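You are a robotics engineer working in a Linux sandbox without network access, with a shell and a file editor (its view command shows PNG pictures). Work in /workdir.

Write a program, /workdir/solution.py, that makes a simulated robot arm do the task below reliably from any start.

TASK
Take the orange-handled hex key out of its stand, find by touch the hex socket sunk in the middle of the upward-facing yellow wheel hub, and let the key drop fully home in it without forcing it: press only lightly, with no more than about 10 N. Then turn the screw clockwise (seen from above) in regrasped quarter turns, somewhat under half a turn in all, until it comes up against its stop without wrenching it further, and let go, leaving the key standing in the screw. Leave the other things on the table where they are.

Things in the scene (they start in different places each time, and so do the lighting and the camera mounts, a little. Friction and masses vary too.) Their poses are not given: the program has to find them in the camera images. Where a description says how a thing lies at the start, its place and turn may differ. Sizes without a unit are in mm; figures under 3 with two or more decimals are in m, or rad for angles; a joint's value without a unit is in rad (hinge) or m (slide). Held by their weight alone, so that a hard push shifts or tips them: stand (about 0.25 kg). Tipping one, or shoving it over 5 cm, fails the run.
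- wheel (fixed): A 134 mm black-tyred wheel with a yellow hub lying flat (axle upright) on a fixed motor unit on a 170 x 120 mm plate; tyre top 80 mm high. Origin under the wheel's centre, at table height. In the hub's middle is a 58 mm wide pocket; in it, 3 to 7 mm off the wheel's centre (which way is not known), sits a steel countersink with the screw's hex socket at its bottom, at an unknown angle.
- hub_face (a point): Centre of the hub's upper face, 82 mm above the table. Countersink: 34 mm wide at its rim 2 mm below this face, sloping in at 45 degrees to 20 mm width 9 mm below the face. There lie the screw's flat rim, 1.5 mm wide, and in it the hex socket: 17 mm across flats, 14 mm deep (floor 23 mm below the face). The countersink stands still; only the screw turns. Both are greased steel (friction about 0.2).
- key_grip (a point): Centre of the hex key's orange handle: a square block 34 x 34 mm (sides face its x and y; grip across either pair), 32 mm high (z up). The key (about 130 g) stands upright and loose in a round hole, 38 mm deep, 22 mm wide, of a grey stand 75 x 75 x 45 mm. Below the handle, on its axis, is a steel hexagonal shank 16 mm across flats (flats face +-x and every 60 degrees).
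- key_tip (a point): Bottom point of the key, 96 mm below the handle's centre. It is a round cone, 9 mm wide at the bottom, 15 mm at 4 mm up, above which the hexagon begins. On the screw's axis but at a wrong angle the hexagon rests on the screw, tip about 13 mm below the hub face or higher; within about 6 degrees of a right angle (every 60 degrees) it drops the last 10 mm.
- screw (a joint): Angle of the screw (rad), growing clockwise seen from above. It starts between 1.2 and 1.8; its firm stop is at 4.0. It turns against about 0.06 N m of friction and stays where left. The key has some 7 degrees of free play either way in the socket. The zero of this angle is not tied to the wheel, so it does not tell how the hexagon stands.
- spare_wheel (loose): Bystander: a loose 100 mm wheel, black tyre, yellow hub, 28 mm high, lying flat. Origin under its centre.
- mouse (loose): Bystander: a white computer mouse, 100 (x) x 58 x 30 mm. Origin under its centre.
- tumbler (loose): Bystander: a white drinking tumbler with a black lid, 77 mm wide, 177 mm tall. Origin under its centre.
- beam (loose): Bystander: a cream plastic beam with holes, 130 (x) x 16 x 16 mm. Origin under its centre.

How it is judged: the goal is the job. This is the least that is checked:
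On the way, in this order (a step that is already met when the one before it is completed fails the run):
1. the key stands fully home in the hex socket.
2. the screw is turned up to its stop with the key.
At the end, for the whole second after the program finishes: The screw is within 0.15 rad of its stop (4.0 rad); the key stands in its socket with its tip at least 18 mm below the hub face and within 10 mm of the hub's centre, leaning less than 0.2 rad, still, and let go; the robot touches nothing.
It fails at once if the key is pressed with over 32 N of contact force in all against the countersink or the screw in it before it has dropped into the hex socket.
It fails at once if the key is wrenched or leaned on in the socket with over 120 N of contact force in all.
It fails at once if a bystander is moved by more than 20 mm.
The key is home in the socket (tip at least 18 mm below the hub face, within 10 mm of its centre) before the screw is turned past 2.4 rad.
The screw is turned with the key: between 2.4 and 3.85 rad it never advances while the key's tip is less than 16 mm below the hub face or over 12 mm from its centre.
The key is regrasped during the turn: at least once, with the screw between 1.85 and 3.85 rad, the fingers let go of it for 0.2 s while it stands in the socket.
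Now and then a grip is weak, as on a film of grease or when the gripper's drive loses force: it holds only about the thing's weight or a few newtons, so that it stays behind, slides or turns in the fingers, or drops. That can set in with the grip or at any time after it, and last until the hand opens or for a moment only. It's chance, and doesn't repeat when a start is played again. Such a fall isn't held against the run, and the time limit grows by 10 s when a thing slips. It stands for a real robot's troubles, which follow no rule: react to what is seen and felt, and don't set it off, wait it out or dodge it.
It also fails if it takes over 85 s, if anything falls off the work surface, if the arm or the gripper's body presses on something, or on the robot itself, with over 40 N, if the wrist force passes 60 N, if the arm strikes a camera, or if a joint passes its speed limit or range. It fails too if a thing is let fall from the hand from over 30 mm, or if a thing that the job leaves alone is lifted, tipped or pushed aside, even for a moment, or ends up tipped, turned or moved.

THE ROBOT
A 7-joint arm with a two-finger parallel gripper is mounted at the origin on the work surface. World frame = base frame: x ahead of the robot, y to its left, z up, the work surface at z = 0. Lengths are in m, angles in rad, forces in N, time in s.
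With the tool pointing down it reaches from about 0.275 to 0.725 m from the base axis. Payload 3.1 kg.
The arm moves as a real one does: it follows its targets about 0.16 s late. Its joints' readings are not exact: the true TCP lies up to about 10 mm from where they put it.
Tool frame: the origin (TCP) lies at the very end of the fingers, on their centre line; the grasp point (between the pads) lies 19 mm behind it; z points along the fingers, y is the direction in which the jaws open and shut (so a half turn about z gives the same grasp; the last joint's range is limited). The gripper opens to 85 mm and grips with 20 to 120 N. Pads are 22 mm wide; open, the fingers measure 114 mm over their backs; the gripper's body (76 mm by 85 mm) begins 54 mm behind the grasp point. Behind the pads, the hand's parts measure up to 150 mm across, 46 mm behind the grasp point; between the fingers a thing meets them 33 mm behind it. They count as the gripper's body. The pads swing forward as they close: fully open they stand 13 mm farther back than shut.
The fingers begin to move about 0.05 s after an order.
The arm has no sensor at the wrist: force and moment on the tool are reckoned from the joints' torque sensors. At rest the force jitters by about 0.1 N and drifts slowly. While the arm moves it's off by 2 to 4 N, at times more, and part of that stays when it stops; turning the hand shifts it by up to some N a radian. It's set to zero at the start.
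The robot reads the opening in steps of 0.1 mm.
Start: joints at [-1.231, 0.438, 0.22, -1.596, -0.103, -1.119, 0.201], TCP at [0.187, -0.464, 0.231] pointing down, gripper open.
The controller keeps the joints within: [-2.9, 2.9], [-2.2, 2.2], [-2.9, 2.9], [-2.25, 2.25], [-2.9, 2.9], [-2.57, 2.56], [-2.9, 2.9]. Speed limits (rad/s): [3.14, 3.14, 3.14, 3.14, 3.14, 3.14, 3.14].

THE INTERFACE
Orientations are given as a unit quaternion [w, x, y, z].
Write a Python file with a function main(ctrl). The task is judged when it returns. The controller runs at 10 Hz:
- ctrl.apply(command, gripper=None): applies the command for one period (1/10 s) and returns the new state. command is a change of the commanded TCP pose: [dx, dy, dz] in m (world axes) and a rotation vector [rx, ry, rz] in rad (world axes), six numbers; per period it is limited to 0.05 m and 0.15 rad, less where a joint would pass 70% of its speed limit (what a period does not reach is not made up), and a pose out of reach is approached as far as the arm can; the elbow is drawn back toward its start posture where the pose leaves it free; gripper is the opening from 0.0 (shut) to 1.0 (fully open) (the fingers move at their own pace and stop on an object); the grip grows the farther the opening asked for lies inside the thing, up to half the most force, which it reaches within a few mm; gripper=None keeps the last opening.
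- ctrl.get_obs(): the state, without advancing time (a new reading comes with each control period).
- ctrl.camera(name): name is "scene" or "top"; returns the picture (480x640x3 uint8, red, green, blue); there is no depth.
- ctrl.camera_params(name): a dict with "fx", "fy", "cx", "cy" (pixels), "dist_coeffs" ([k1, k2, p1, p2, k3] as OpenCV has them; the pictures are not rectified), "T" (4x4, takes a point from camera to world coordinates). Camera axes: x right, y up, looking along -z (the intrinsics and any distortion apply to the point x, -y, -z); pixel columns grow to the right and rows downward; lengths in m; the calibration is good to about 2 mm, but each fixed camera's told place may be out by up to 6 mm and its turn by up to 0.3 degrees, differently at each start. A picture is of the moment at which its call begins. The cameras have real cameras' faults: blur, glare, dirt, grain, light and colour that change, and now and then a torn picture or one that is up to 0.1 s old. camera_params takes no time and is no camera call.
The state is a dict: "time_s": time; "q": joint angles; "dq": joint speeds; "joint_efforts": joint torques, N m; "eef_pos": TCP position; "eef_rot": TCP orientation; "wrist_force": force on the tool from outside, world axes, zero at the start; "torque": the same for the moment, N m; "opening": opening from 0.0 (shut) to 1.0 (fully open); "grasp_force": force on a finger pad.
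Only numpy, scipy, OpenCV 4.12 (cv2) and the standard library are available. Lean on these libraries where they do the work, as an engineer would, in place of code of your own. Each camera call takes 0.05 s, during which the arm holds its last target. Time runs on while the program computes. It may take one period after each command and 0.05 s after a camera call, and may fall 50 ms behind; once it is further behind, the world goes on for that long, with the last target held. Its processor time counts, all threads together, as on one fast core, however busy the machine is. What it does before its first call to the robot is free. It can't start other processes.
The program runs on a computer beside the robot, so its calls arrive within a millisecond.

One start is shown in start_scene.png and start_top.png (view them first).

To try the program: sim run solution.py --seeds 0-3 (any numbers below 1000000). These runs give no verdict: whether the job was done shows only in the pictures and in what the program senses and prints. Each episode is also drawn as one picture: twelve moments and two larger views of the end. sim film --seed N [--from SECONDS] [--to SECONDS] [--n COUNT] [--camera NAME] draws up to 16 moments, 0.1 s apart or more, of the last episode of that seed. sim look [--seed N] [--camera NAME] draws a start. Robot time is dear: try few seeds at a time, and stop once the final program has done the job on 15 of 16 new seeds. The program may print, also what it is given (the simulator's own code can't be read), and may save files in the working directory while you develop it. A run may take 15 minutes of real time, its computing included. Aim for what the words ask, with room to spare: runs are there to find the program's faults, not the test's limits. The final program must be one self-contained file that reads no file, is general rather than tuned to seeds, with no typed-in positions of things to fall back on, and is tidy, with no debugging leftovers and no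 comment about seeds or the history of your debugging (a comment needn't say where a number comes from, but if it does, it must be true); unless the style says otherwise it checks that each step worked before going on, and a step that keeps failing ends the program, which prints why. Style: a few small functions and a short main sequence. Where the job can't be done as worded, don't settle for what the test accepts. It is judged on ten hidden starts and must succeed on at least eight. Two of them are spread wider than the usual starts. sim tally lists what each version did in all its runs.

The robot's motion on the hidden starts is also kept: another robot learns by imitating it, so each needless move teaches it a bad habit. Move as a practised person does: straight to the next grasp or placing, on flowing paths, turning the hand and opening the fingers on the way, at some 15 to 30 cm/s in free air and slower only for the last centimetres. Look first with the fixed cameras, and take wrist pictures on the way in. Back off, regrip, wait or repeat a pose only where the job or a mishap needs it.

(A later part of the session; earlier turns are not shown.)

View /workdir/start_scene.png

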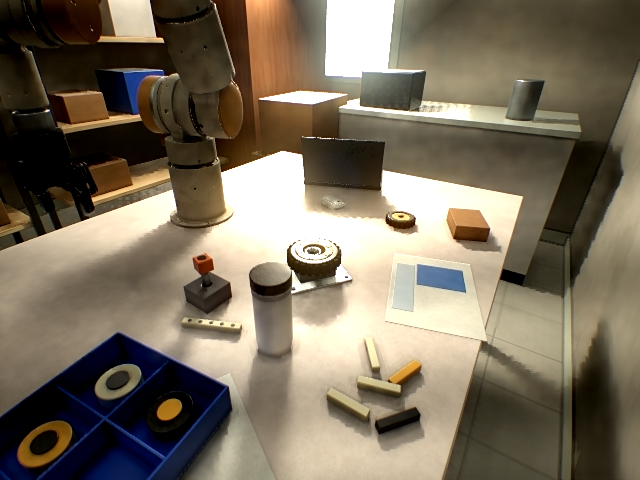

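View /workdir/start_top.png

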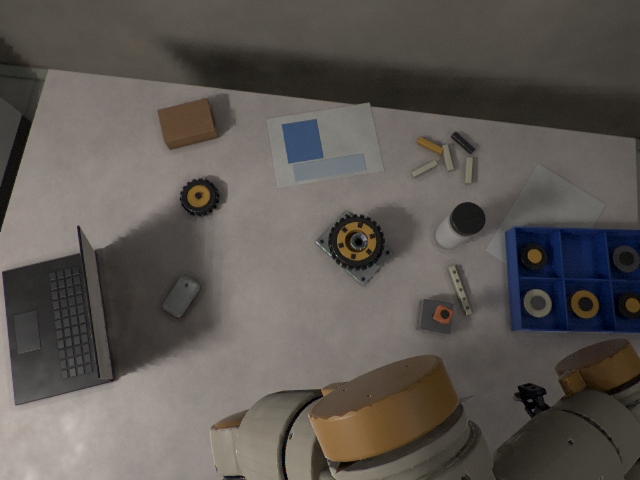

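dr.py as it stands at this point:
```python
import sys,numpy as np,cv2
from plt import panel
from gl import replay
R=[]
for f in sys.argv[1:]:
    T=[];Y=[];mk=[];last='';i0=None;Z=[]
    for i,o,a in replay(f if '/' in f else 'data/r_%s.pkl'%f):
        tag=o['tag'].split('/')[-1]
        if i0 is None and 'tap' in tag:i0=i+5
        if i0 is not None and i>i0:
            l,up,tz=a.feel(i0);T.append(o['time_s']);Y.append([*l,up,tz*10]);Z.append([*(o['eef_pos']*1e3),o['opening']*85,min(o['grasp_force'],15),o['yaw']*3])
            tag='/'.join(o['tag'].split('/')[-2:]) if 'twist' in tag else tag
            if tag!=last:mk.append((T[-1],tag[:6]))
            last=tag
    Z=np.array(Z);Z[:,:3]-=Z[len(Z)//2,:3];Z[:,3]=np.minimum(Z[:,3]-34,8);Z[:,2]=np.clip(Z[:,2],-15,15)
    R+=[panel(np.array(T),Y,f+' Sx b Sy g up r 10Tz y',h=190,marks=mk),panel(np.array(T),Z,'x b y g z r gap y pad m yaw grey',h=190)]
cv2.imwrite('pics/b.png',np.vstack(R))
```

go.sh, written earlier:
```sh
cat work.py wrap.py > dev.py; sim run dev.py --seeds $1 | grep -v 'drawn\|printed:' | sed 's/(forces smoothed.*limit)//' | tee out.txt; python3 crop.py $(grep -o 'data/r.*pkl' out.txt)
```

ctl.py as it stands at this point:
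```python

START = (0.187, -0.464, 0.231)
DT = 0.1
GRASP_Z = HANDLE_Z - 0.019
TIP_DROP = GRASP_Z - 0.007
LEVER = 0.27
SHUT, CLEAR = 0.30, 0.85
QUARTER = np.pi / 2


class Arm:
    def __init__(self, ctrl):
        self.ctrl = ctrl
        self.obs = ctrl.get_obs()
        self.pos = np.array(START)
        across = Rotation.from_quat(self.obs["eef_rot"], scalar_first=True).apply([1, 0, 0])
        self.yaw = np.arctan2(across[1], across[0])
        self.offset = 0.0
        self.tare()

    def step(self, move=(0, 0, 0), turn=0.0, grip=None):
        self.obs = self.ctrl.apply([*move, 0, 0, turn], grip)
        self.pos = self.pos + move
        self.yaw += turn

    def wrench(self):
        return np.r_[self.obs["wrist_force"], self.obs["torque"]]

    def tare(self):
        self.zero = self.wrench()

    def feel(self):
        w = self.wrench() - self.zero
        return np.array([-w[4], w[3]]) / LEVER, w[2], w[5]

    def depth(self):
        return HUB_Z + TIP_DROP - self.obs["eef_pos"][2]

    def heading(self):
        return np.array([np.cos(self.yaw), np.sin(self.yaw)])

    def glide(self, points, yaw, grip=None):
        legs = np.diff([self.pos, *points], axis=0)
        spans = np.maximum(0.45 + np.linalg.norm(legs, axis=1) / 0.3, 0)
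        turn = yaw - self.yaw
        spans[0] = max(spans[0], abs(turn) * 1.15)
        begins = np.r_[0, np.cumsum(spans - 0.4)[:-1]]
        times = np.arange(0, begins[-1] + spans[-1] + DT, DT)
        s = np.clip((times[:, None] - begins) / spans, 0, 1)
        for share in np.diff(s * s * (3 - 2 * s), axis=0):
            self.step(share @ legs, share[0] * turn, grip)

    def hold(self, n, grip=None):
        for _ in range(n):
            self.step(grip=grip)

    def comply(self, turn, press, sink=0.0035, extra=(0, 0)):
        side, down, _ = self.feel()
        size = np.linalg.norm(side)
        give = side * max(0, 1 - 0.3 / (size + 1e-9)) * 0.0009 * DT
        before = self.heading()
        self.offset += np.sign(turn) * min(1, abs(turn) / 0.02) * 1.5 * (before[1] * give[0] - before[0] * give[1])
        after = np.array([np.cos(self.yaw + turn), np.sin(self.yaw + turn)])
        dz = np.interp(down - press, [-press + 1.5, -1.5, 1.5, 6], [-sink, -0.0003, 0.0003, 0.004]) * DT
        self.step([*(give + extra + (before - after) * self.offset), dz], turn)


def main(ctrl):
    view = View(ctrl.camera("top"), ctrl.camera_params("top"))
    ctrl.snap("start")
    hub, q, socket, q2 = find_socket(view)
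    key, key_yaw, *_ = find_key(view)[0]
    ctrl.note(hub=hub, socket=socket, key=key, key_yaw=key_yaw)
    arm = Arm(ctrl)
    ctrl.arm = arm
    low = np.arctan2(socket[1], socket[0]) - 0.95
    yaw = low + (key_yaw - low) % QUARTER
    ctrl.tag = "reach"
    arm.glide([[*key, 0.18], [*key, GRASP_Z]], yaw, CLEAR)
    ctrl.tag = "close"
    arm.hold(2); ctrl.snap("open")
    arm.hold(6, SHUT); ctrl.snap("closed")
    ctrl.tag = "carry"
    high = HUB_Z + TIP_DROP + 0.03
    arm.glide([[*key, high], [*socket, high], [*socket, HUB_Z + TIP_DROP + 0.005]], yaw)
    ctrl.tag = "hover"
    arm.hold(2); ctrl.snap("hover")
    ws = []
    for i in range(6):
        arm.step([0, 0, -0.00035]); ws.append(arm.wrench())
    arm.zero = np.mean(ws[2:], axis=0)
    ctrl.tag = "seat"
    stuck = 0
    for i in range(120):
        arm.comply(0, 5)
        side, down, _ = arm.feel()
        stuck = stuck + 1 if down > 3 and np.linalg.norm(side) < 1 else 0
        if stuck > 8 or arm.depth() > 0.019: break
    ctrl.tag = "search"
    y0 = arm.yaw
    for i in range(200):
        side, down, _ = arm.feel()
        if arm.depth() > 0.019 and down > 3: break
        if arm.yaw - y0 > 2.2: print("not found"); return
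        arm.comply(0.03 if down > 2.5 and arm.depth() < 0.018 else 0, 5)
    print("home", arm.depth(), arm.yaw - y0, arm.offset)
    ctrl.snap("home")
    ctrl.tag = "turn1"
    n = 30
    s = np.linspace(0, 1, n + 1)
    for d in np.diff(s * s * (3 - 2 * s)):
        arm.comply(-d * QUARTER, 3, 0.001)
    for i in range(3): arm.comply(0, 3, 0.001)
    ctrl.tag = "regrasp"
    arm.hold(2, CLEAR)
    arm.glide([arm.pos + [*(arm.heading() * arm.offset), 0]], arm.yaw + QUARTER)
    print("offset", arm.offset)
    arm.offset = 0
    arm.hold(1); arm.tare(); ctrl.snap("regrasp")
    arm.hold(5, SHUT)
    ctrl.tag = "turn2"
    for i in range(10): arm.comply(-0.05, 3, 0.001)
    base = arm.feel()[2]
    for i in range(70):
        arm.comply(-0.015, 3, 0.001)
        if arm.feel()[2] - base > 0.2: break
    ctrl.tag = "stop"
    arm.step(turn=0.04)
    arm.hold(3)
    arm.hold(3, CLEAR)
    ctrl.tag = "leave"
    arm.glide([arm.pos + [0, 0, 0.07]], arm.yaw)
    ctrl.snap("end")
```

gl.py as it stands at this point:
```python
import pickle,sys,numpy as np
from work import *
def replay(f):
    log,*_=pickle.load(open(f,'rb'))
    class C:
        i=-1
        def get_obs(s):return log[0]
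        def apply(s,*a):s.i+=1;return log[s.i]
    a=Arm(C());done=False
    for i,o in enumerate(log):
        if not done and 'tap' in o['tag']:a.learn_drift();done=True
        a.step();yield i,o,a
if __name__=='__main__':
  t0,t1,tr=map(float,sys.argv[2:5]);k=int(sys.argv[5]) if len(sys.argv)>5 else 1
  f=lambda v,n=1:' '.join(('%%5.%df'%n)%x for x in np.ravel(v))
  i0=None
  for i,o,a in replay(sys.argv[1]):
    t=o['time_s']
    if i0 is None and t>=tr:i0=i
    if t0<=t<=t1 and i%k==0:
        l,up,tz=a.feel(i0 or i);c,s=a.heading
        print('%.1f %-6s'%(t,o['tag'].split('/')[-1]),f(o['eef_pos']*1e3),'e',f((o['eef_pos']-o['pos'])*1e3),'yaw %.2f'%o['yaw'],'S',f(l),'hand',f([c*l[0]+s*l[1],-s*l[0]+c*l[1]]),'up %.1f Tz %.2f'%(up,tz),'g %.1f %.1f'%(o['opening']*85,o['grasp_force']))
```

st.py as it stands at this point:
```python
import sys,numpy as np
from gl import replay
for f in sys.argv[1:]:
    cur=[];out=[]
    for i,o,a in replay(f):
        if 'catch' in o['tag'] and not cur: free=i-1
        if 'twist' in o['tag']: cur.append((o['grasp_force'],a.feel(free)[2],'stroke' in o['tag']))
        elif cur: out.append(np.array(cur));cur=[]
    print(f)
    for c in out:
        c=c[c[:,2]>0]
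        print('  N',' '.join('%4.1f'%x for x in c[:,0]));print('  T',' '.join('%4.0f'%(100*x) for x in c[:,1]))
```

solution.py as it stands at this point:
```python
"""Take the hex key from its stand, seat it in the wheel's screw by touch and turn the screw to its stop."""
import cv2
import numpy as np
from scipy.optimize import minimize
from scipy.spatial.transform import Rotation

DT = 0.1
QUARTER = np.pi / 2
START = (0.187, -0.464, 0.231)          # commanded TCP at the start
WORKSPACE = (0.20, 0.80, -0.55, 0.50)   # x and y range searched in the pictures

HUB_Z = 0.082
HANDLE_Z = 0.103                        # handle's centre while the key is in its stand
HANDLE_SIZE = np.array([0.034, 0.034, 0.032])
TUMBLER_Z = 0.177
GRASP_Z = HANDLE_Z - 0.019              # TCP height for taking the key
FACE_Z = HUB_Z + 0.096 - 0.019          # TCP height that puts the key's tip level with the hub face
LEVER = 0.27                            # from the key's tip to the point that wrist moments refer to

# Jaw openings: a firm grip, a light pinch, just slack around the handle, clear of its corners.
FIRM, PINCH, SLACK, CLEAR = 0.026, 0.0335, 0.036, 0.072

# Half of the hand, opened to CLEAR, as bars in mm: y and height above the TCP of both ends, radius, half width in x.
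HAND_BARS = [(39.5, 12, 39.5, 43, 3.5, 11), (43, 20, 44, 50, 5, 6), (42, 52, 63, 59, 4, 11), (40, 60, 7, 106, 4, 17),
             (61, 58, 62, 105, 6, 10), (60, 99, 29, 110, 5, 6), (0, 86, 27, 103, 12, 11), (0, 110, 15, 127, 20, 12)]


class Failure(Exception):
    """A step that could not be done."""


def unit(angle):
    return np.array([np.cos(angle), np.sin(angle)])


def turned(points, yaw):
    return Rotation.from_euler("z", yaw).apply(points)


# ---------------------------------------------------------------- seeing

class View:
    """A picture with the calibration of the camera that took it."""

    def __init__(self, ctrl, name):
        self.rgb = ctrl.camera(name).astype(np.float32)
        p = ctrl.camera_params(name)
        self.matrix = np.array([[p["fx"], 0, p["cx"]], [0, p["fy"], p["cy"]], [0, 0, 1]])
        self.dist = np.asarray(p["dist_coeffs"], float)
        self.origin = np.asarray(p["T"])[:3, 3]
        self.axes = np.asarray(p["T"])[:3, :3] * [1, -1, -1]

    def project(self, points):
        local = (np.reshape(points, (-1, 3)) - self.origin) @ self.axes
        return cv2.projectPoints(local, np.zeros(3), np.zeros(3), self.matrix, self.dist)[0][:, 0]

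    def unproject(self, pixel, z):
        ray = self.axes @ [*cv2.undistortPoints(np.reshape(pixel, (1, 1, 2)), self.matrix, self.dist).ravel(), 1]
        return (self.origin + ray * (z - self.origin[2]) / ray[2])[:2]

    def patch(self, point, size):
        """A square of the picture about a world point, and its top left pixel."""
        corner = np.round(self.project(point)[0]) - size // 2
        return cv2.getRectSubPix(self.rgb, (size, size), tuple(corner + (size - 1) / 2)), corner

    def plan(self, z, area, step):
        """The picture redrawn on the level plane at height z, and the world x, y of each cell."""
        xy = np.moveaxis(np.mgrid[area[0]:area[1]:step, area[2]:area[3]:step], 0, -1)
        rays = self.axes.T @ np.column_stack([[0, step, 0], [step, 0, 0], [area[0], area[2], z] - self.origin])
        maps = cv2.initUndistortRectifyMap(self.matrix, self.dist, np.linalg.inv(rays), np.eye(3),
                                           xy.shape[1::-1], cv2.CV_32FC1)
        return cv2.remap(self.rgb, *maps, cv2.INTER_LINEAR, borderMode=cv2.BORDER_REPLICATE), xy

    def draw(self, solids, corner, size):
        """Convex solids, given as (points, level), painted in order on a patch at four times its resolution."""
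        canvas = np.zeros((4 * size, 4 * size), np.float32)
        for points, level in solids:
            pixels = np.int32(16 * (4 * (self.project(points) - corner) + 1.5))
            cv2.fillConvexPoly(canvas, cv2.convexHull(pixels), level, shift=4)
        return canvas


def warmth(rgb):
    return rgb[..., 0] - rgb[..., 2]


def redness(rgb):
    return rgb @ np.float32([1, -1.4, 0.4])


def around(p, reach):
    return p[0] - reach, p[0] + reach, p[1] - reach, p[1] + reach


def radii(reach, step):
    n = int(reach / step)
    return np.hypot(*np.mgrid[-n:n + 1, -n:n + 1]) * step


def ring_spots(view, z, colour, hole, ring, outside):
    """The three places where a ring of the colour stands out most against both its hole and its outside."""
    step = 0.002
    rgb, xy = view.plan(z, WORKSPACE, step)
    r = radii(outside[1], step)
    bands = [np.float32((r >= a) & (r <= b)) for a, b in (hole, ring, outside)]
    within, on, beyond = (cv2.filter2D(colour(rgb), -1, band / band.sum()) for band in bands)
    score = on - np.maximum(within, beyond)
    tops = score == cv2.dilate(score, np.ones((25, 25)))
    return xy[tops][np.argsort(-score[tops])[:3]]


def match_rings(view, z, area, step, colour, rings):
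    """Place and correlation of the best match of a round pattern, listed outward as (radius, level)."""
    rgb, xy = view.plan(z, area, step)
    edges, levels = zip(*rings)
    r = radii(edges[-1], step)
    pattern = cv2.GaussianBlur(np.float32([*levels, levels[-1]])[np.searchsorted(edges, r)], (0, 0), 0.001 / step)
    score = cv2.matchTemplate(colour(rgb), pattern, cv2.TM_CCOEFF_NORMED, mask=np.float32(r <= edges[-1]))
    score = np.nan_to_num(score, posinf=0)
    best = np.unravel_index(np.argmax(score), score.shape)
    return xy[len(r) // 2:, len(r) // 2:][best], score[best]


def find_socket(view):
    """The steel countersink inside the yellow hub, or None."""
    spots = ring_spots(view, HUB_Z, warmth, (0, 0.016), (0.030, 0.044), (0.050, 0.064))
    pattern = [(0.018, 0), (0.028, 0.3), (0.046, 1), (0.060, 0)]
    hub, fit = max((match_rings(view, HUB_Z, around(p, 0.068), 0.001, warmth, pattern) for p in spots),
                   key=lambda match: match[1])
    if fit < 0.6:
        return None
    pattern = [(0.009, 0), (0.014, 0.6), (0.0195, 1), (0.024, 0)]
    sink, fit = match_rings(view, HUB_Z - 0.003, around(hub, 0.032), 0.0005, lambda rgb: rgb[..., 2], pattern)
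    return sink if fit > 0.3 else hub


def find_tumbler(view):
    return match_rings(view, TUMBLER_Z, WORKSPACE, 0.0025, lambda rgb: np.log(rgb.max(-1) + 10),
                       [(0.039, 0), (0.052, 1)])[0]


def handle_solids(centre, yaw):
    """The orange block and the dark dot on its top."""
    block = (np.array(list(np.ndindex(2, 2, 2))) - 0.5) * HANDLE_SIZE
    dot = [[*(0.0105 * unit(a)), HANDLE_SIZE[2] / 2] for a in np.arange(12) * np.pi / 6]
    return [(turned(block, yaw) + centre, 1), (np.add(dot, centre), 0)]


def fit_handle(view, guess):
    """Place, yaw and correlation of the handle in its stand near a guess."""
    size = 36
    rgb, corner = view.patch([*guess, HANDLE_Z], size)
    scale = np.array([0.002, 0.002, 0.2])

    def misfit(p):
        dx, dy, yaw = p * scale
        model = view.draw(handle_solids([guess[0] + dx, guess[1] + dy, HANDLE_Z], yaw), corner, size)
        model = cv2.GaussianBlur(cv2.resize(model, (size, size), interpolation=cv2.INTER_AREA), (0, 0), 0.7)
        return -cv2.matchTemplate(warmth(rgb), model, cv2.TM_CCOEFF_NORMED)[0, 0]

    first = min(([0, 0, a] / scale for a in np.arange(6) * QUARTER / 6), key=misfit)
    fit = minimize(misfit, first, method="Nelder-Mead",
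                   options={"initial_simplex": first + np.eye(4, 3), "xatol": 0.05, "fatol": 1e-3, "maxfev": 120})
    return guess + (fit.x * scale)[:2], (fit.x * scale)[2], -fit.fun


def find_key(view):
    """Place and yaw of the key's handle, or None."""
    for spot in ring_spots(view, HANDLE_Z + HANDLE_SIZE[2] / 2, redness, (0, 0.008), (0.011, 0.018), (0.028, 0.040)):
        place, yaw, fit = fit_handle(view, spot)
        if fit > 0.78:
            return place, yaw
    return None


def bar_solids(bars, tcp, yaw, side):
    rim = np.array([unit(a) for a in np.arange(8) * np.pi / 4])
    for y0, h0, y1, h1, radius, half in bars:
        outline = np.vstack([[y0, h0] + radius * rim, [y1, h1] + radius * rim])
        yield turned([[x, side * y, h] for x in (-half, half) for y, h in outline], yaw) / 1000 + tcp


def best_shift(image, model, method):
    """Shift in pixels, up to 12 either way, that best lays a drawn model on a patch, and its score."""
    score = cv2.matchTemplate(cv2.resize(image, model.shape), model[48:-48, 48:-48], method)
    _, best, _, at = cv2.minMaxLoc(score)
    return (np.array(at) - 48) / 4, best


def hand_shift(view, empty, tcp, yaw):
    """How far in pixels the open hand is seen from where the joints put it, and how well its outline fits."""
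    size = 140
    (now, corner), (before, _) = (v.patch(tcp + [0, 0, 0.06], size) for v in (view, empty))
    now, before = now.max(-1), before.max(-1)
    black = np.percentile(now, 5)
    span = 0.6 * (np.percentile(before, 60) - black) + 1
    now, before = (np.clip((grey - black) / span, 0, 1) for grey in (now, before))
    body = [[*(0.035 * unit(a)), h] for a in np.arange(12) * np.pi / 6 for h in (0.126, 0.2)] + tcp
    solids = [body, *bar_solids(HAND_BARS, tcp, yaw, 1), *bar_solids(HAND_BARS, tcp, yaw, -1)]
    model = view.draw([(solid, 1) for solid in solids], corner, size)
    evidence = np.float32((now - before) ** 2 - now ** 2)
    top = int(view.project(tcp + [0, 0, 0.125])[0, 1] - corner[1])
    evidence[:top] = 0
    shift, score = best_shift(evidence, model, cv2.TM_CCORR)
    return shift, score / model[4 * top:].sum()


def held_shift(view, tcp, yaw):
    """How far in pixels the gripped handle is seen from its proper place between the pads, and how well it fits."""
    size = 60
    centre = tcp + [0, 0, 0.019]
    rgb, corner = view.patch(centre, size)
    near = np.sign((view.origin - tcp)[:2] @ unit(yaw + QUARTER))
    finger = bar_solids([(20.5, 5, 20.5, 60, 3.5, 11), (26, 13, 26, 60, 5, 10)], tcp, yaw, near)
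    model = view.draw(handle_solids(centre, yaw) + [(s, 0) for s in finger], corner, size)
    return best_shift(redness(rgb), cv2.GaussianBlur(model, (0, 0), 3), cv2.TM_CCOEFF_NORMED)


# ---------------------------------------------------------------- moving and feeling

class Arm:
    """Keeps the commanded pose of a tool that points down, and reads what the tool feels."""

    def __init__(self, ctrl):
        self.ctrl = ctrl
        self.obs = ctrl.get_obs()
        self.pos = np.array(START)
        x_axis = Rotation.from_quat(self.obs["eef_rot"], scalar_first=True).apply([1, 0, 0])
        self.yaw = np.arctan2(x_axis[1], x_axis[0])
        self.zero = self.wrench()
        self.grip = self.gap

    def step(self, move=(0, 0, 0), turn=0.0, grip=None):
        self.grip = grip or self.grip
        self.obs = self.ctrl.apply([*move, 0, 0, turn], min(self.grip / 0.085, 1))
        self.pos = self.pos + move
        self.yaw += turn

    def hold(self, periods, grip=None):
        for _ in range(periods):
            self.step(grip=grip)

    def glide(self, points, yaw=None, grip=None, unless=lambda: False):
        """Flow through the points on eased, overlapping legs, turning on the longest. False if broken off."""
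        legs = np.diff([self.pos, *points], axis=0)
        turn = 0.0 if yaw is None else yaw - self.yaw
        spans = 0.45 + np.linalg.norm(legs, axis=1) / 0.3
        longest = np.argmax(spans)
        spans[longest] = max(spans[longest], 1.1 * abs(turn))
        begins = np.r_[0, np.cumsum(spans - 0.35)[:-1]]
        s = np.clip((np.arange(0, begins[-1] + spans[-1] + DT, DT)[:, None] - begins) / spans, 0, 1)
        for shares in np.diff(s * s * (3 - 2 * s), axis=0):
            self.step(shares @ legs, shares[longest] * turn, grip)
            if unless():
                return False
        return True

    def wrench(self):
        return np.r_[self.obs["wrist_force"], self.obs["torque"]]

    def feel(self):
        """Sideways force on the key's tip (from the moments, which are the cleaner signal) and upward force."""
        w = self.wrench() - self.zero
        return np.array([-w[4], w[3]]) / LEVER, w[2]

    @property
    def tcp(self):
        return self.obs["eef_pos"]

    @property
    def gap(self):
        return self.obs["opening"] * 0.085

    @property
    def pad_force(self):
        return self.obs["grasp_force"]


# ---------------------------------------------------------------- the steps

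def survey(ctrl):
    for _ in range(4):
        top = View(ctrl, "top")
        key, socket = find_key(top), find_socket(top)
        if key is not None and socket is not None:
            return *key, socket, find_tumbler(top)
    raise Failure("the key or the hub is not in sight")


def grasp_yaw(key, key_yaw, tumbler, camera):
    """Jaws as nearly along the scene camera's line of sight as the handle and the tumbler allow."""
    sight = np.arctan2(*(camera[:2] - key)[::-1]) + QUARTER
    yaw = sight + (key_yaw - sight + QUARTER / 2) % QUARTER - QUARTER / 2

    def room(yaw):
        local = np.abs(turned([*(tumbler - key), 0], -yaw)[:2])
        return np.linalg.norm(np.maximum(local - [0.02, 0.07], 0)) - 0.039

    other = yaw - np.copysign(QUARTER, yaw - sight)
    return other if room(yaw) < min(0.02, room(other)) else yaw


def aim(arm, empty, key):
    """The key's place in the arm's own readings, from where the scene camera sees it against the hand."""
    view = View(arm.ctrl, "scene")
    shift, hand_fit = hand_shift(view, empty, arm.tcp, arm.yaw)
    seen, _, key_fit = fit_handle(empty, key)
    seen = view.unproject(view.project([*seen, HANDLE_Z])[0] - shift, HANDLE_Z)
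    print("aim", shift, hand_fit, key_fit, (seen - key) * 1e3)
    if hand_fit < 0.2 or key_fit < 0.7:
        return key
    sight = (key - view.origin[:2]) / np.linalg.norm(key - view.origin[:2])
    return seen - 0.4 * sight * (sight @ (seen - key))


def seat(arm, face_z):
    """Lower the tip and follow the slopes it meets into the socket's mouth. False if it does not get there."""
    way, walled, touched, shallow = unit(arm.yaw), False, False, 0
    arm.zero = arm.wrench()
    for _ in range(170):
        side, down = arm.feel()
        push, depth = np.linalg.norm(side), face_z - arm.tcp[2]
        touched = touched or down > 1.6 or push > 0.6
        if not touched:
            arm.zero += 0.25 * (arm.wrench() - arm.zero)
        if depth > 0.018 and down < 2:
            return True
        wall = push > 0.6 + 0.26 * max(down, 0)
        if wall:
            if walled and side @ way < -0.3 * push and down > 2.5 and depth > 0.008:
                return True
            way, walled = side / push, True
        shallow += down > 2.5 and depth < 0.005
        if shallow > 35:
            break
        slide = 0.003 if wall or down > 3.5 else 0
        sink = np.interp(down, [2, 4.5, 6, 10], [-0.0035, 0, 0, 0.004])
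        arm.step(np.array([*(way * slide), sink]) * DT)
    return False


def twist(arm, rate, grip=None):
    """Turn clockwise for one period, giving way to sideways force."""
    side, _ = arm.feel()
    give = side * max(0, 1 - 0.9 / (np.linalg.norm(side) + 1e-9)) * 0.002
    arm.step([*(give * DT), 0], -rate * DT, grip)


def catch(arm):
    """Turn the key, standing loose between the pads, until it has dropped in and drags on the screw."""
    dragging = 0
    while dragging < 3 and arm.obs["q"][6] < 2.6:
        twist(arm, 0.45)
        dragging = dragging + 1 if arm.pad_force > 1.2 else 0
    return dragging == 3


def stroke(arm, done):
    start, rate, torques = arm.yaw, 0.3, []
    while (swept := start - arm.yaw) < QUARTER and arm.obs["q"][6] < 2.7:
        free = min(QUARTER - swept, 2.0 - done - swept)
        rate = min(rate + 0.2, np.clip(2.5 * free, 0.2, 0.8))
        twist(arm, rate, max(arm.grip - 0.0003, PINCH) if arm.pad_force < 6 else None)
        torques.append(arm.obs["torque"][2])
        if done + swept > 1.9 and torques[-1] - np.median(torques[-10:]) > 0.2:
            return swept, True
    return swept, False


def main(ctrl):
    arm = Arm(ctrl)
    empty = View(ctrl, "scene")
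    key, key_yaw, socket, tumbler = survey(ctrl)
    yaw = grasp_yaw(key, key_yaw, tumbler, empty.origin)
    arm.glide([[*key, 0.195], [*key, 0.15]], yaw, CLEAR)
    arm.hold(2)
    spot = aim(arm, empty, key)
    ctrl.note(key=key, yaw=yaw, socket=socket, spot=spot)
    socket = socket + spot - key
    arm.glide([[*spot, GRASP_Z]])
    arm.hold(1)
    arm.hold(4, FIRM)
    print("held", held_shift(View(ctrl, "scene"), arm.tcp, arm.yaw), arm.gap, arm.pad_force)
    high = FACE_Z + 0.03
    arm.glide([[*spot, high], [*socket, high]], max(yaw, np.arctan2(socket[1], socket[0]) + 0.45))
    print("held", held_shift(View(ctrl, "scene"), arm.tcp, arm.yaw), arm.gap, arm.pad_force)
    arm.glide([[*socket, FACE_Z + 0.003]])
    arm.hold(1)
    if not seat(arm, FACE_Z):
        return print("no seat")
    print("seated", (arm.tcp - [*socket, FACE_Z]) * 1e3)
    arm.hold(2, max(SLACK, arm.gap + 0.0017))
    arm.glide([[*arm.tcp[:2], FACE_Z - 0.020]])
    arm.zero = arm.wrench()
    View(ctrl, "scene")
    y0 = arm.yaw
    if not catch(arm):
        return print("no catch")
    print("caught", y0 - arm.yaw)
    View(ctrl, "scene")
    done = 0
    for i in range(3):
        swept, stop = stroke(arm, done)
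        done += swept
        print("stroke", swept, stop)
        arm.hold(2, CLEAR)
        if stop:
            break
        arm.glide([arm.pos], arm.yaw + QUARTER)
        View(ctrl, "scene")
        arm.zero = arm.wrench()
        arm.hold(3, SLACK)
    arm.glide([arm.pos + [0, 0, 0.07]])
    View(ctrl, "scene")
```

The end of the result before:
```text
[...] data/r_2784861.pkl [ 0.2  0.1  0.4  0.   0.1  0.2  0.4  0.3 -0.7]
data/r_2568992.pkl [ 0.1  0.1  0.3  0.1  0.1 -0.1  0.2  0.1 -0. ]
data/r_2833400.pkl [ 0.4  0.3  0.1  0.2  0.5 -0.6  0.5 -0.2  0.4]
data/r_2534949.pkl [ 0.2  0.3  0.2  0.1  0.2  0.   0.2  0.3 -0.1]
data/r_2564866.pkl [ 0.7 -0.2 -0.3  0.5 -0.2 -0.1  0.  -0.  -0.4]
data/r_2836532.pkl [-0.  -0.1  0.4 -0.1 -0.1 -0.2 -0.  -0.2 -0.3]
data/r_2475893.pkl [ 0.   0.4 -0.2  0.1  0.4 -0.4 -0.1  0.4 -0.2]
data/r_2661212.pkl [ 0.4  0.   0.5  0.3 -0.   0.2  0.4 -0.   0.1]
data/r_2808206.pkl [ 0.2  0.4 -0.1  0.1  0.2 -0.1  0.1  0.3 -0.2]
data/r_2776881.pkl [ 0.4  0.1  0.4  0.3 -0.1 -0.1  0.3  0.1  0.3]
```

```bash
cd /workdir && python3 - <<'E'
s=open('work.py').read()
def rep(a,b):
    global s
    assert a in s,a
    s=s.replace(a,b)
def block(a,b,new):
    global s
    i=s.index(a);j=s.index(b,i);s=s[:i]+new+s[j:]
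rep("        self.drift = np.zeros((2, 6))\n","        self.drift, self.zero = np.zeros((2, 6)), np.zeros(6)\n")
block("    def learn_drift(","        weight =",'''    def tare(self):
        """Zero the wrist estimate, and fit how it has shifted with the hand's heading on the way here."""
        headings = self.headings - np.mean(self.headings, axis=0)
        self.drift = np.linalg.solve(headings.T @ headings + 0.1 * np.eye(2), headings.T @ self.wrenches)
        self.drift[:, 2] = 0
        self.zero = np.mean((self.wrenches - self.headings @ self.drift)[-8:], axis=0)

    def feel(self, periods=None):
        """Side force, upward force and torque on the key's tip, or their change over the last periods.

        The errors of the six wrist channels go together: weighting by their covariance cancels much of them.
        """
        w = self.wrenches - self.headings @ self.drift
        change = w[-1] - (w[-1 - periods] if periods else self.zero)
''')
rep("(w[-1] - w[since])","change")
rep('''    @property
    def now(self):
        return len(self.wrenches) - 1

''','')
rep('''    free, push = arm.now, 0.0
    for gap in (0.039, 0.035, FIRM, FIRM):
        arm.step(grip=gap)
        push += arm.feel(free)[0]''','''    push = 0.0
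    for periods, gap in enumerate((0.039, 0.035, FIRM, FIRM), 1):
        arm.step(grip=gap)
        push += arm.feel(periods)[0]''')
block("def tap(","def ease(",'''def tap(arm, floor):
    """Sink slowly until the tip touches or the TCP is at floor."""
    for n in range(1, 150):
        arm.step([0, 0, -0.0004])
        age = min(n, 7)
        rise = arm.feel(age)[1]
        touched = max(rise, arm.feel()[1] - 1) > (3 if np.ptp(arm.pad_forces[-1 - age:]) > 0.04 else 5)
        if touched or arm.tcp[2] < floor:
            break
    arm.step([0, 0, np.clip(arm.tcp[2] - arm.pos[2], 0, 0.002)])


def hop(arm, way, length, lift):
    """Shift the tip sideways, slightly raised. Returns the normal of the wall it runs into, if any."""
    start = arm.tcp[:2]
    arm.step([0, 0, lift])
    steps = int(np.ceil(length / 0.0012))
    up = 0.0
    for n in range(steps + 6):
        arm.step([*(way * length / steps * (n < steps)), np.interp(up, [5, 12], [0, 0.001])])
        side, up, _ = arm.feel()
        if -side @ way > 2.2 + 0.25 * max(up, 0) and np.ptp(arm.pad_forces[-3:]) > 0.02:
            return side / np.linalg.norm(side)
        if n >= steps and up < 4 and (arm.tcp[:2] - start) @ way > 0.6 * length:
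            break
    return None


def feel_for_mouth(arm, face_z, slip):
    """Tap the tip down and hop it along the slopes it meets. True once it stands in the socket's mouth.

    That is so when it is deeper than the screw's rim, or hemmed in by two facing walls.
    """
    way, sloped = arm.heading, False
    for _ in range(6):
        tap(arm, face_z - 0.0125)
        side, up, _ = arm.feel()
        depth, push = face_z - arm.tcp[2], np.linalg.norm(side)
        print("tap t %.1f depth %.1f side %s up %.1f at %s" % (arm.obs["time_s"], depth * 1e3, np.round(side, 1), up, np.round(arm.tcp[:2] * 1e3, 1))) #D
        if arm.gap < 0.030:
            raise Failure("the key fell from the fingers")
        on_slope, hemmed = push > 0.3 * max(up, 4), sloped and depth + slip > 0.0075
        if depth > 0.0112 or (hemmed and on_slope and side @ way < -0.6 * push):
            return True
        if on_slope:
            way, sloped = side / push, True
            wall = hop(arm, way, np.clip(0.8 * (0.014 - depth - slip), 0.003, 0.008), 0.001)
        elif depth + slip > 0.005:
            wall = hop(arm, way, 0.0035, 0.002)
        else:
            return False
        print("wall", wall) #D
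        if wall is not None and sloped and depth + slip > 0.0075:
            return True
        if wall is not None:
            way = wall
            arm.glide([arm.pos + [*(0.003 * wall), 0]])
    return False


def seat(arm, face_z, slip):
    """Find the socket's mouth, first where the cameras put it and then on a ring around that place."""
    centre, above = arm.pos[:2], face_z + slip + 0.003
    arm.glide([[*centre, above]])
    arm.hold(1)
    arm.tare()
    for angle in QUARTER + 2.5 * np.arange(6):
        if feel_for_mouth(arm, face_z, slip):
            return
        arm.glide([[*arm.pos[:2], above + 0.002], [*(centre + 0.012 * unit(angle)), above]])
    raise Failure("the socket cannot be found by touch")


''')
rep("def engage(arm, free, face_z):","def engage(arm, face_z):")
rep('''    start, heights = arm.yaw, [min(arm.tcp[2], face_z - 0.0105)] * 12
''','''    start, sunk = arm.yaw, [min(face_z - 0.0105 - arm.tcp[2], 0)] * 12
''')
rep('''        side, up, _ = arm.feel(free)
        way = 1 if arm.yaw > start else -1 if start - arm.yaw > 2.3 or arm.obs["q"][6] > 2.3 else way''','''        side, up, _ = arm.feel()
        way = 1 if arm.yaw > start else -1 if arm.obs["q"][6] > 2.3 else way''')
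rep('''        heights.append(arm.tcp[2])
''','''        sliding = arm.feel()[1] > 8
        sunk.append(sunk[-1] + min(before[2] - arm.tcp[2], 0 if sliding else np.inf))
''')
rep("if heights[-1] < min(heights[0] - 0.0052, heights[-12] - 0.0035):","if sunk[-1] > np.clip(sunk[-12] + 0.0035, 0.005, 0.009):")
rep("def twist(arm, rate, free, grip=None)","def twist(arm, rate, grip=None)")
rep("side = arm.feel(free)[0] *","side = arm.feel()[0] *")
rep("def catch(arm, free)","def catch(arm)");rep("0.45, free,","0.45,")
rep("arm.feel(arm.now - periods)","arm.feel(periods)")
rep("def stroke(arm, free, done)","def stroke(arm, done)");rep("rate, free, None","rate, None")
rep("start, yaw, free = arm.pos, arm.yaw, arm.now","start, yaw = arm.pos, arm.yaw");rep("catch(arm, free)","catch(arm)");rep("stroke(arm, free, done)","stroke(arm, done)")
rep("(skew + QUARTER if caught else 0.9)","skew + QUARTER")
rep("        axis = engage(arm, seat(arm, face_z, slip), face_z + slip)\n","        seat(arm, face_z, slip)\n        axis = engage(arm, face_z + slip)\n")
open('work.py','w').write(s)
E
sed -i 's/a.learn_drift()/a.tare()/; s/a.feel(i0 or i)/a.feel()/' gl.py; sed -i 's/a.feel(i0)/a.feel()/' dr.py;  sed -i 's/a.feel(free)/a.feel()/' st.py
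sh go.sh 13-16; python3 dr.py $(grep -o 'data/r.*pkl' out.txt)
```

View /workdir/pics/b.png

```text
seed 13: ran (28.31 s, 0.11 s of it while the program computed)
  peaks : {'wrist_N': 11.56, 'joint_speed': 0.38}
    aim [-1.5   0.25] 0.61 0.89 [-1.4 -0.8] along y 1.2
    spot along y 1.0 yaw off sight 0.43
    grip 33.8 60 push -0.40
    held (array([-2.25, -2.  ]), 0.9340130090713501) (array([-3.5,  0. ]), 0.9618746638298035) slip 5.6 lean -3.7
    tap t 12.9 depth 11.5 side [-0.9  3. ] up 4.6 at [630.3  75.6]
    engaged t 18.7 swept 1.84 offset -3.2
    caught True 0.27 t 19.9
    stroke 1.65 False gap 39.1 3.3N moved [-1.2  1.9  0. ]
    caught True 0.27 t 25.0
    resist [0.  0.  0.  0.7 1.3 1.2 0.9] 0.17
    stroke 0.49 True gap 39.5 10.4N moved [-0.2  0.1  0. ]
    the screw is at its stop
    data/r_2808206.pkl
seed 14: ran (44.17 s, 0.12 s of it while the program computed)
  peaks : {'wrist_N': 12.56, 'joint_speed': 0.28}
    aim [-1.75 -0.5 ] 0.69 0.89 [ 3.8 -2.1] along y -4.3
    spot along y -2.7 yaw off sight 0.11
    grip 35.4 60 push 0.46
    held (array([-2. , -2.5]), 0.809477686882019) (array([-2.5, -1. ]), 0.9345957040786743) slip 4.2 lean 5.6
    tap t 11.1 depth 7.8 side [-1.   0.3] up 5.6 at [653.  85.]
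    wall None
    tap t 12.8 depth 8.8 side [-3.5  0.9] up 3.3 at [655.1  88.1]
    wall None
    tap t 14.9 depth 12.0 side [-0.8  0.2] up 7.9 at [652.1  88.6]
    giving up: the key does not enter the socket
    data/r_2776881.pkl
seed 15: ran (37.63 s, 0.12 s of it while the program computed)
  peaks : {'wrist_N': 9.64, 'joint_speed': 0.38}
    aim [-1.5   1.75] 0.80 0.92 [2.1 0.4] along y -1.7
    spot along y -1.2 yaw off sight 0.28
    grip 35.0 60 push 0.43
    held (array([-2.75, -0.25]), 0.8697200417518616) (array([-3. ,  0.5]), 0.9256979823112488) slip 2.2 lean 5.2
    tap t 11.1 depth 9.0 side [-1.5  1.9] up 7.9 at [552.2  68. ]
    wall None
    tap t 13.2 depth 12.4 side [0.7 2. ] up 4.8 at [550.1  71.3]
    engaged t 16.1 swept 0.83 offset -4.8
    caught True 0.50 t 17.8
    stroke 1.65 False gap 39.4 1.5N moved [2.9 1.1 0. ]
    caught True 0.40 t 23.2
    stroke 1.59 False gap 39.4 0.0N moved [2.6 3.9 0. ]
    caught True 0.63 t 31.9
    resist [0.1 0.2 0.4 0.6 0.8 1.  0.8 1. ] 0.27
    stroke 0.99 True gap 40.1 4.9N moved [0.5 2.2 0. ]
    the screw is at its stop
    data/r_2539520.pkl
seed 16: ran (38.7 s, 0.2 s of it while the program computed)
  peaks : {'wrist_N': 11.15, 'joint_speed': 0.37}
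    aim [-1.    2.75] 0.70 0.90 [ 6.3 14. ] along y 13.0
    spot along y 9.9 yaw off sight -0.42
    grip 33.8 60 push 0.49
    held (array([-0.25,  0.5 ]), 0.9445257782936096) (array([-0.25,  0.  ]), 0.9206123352050781) slip -1.4 lean 3.7
    tap t 9.4 depth 6.5 side [0.3 0.1] up 4.7 at [588.3  82.3]
    wall None
    tap t 10.9 depth 7.1 side [-0.5  0.4] up 4.4 at [589.4  85.4]
    wall None
    tap t 12.3 depth 7.1 side [-1.5  0.5] up 4.3 at [591.   88.5]
    wall None
    tap t 14.2 depth 7.9 side [ 1.9 -0.9] up 4.0 at [587.1  90.1]
    engaged t 23.1 swept 2.96 offset -7.9
    caught True 0.45 t 24.8
    stroke 0.37 False gap 39.5 5.4N moved [-0.2  0.2  0. ]
    caught True 0.27 t 28.3
    stroke 1.56 False gap 40.5 2.8N moved [-1.8 -1.4  0. ]
    caught True 0.27 t 33.4
    resist [-0.  -0.  -0.   0.  -0.1  0.6  1.2  1.1] 0.22
    stroke 0.89 True gap 39.4 4.7N moved [-1.  -2.1  0. ]
    the screw is at its stop
    data/r_2574431.pkl
4 run
```

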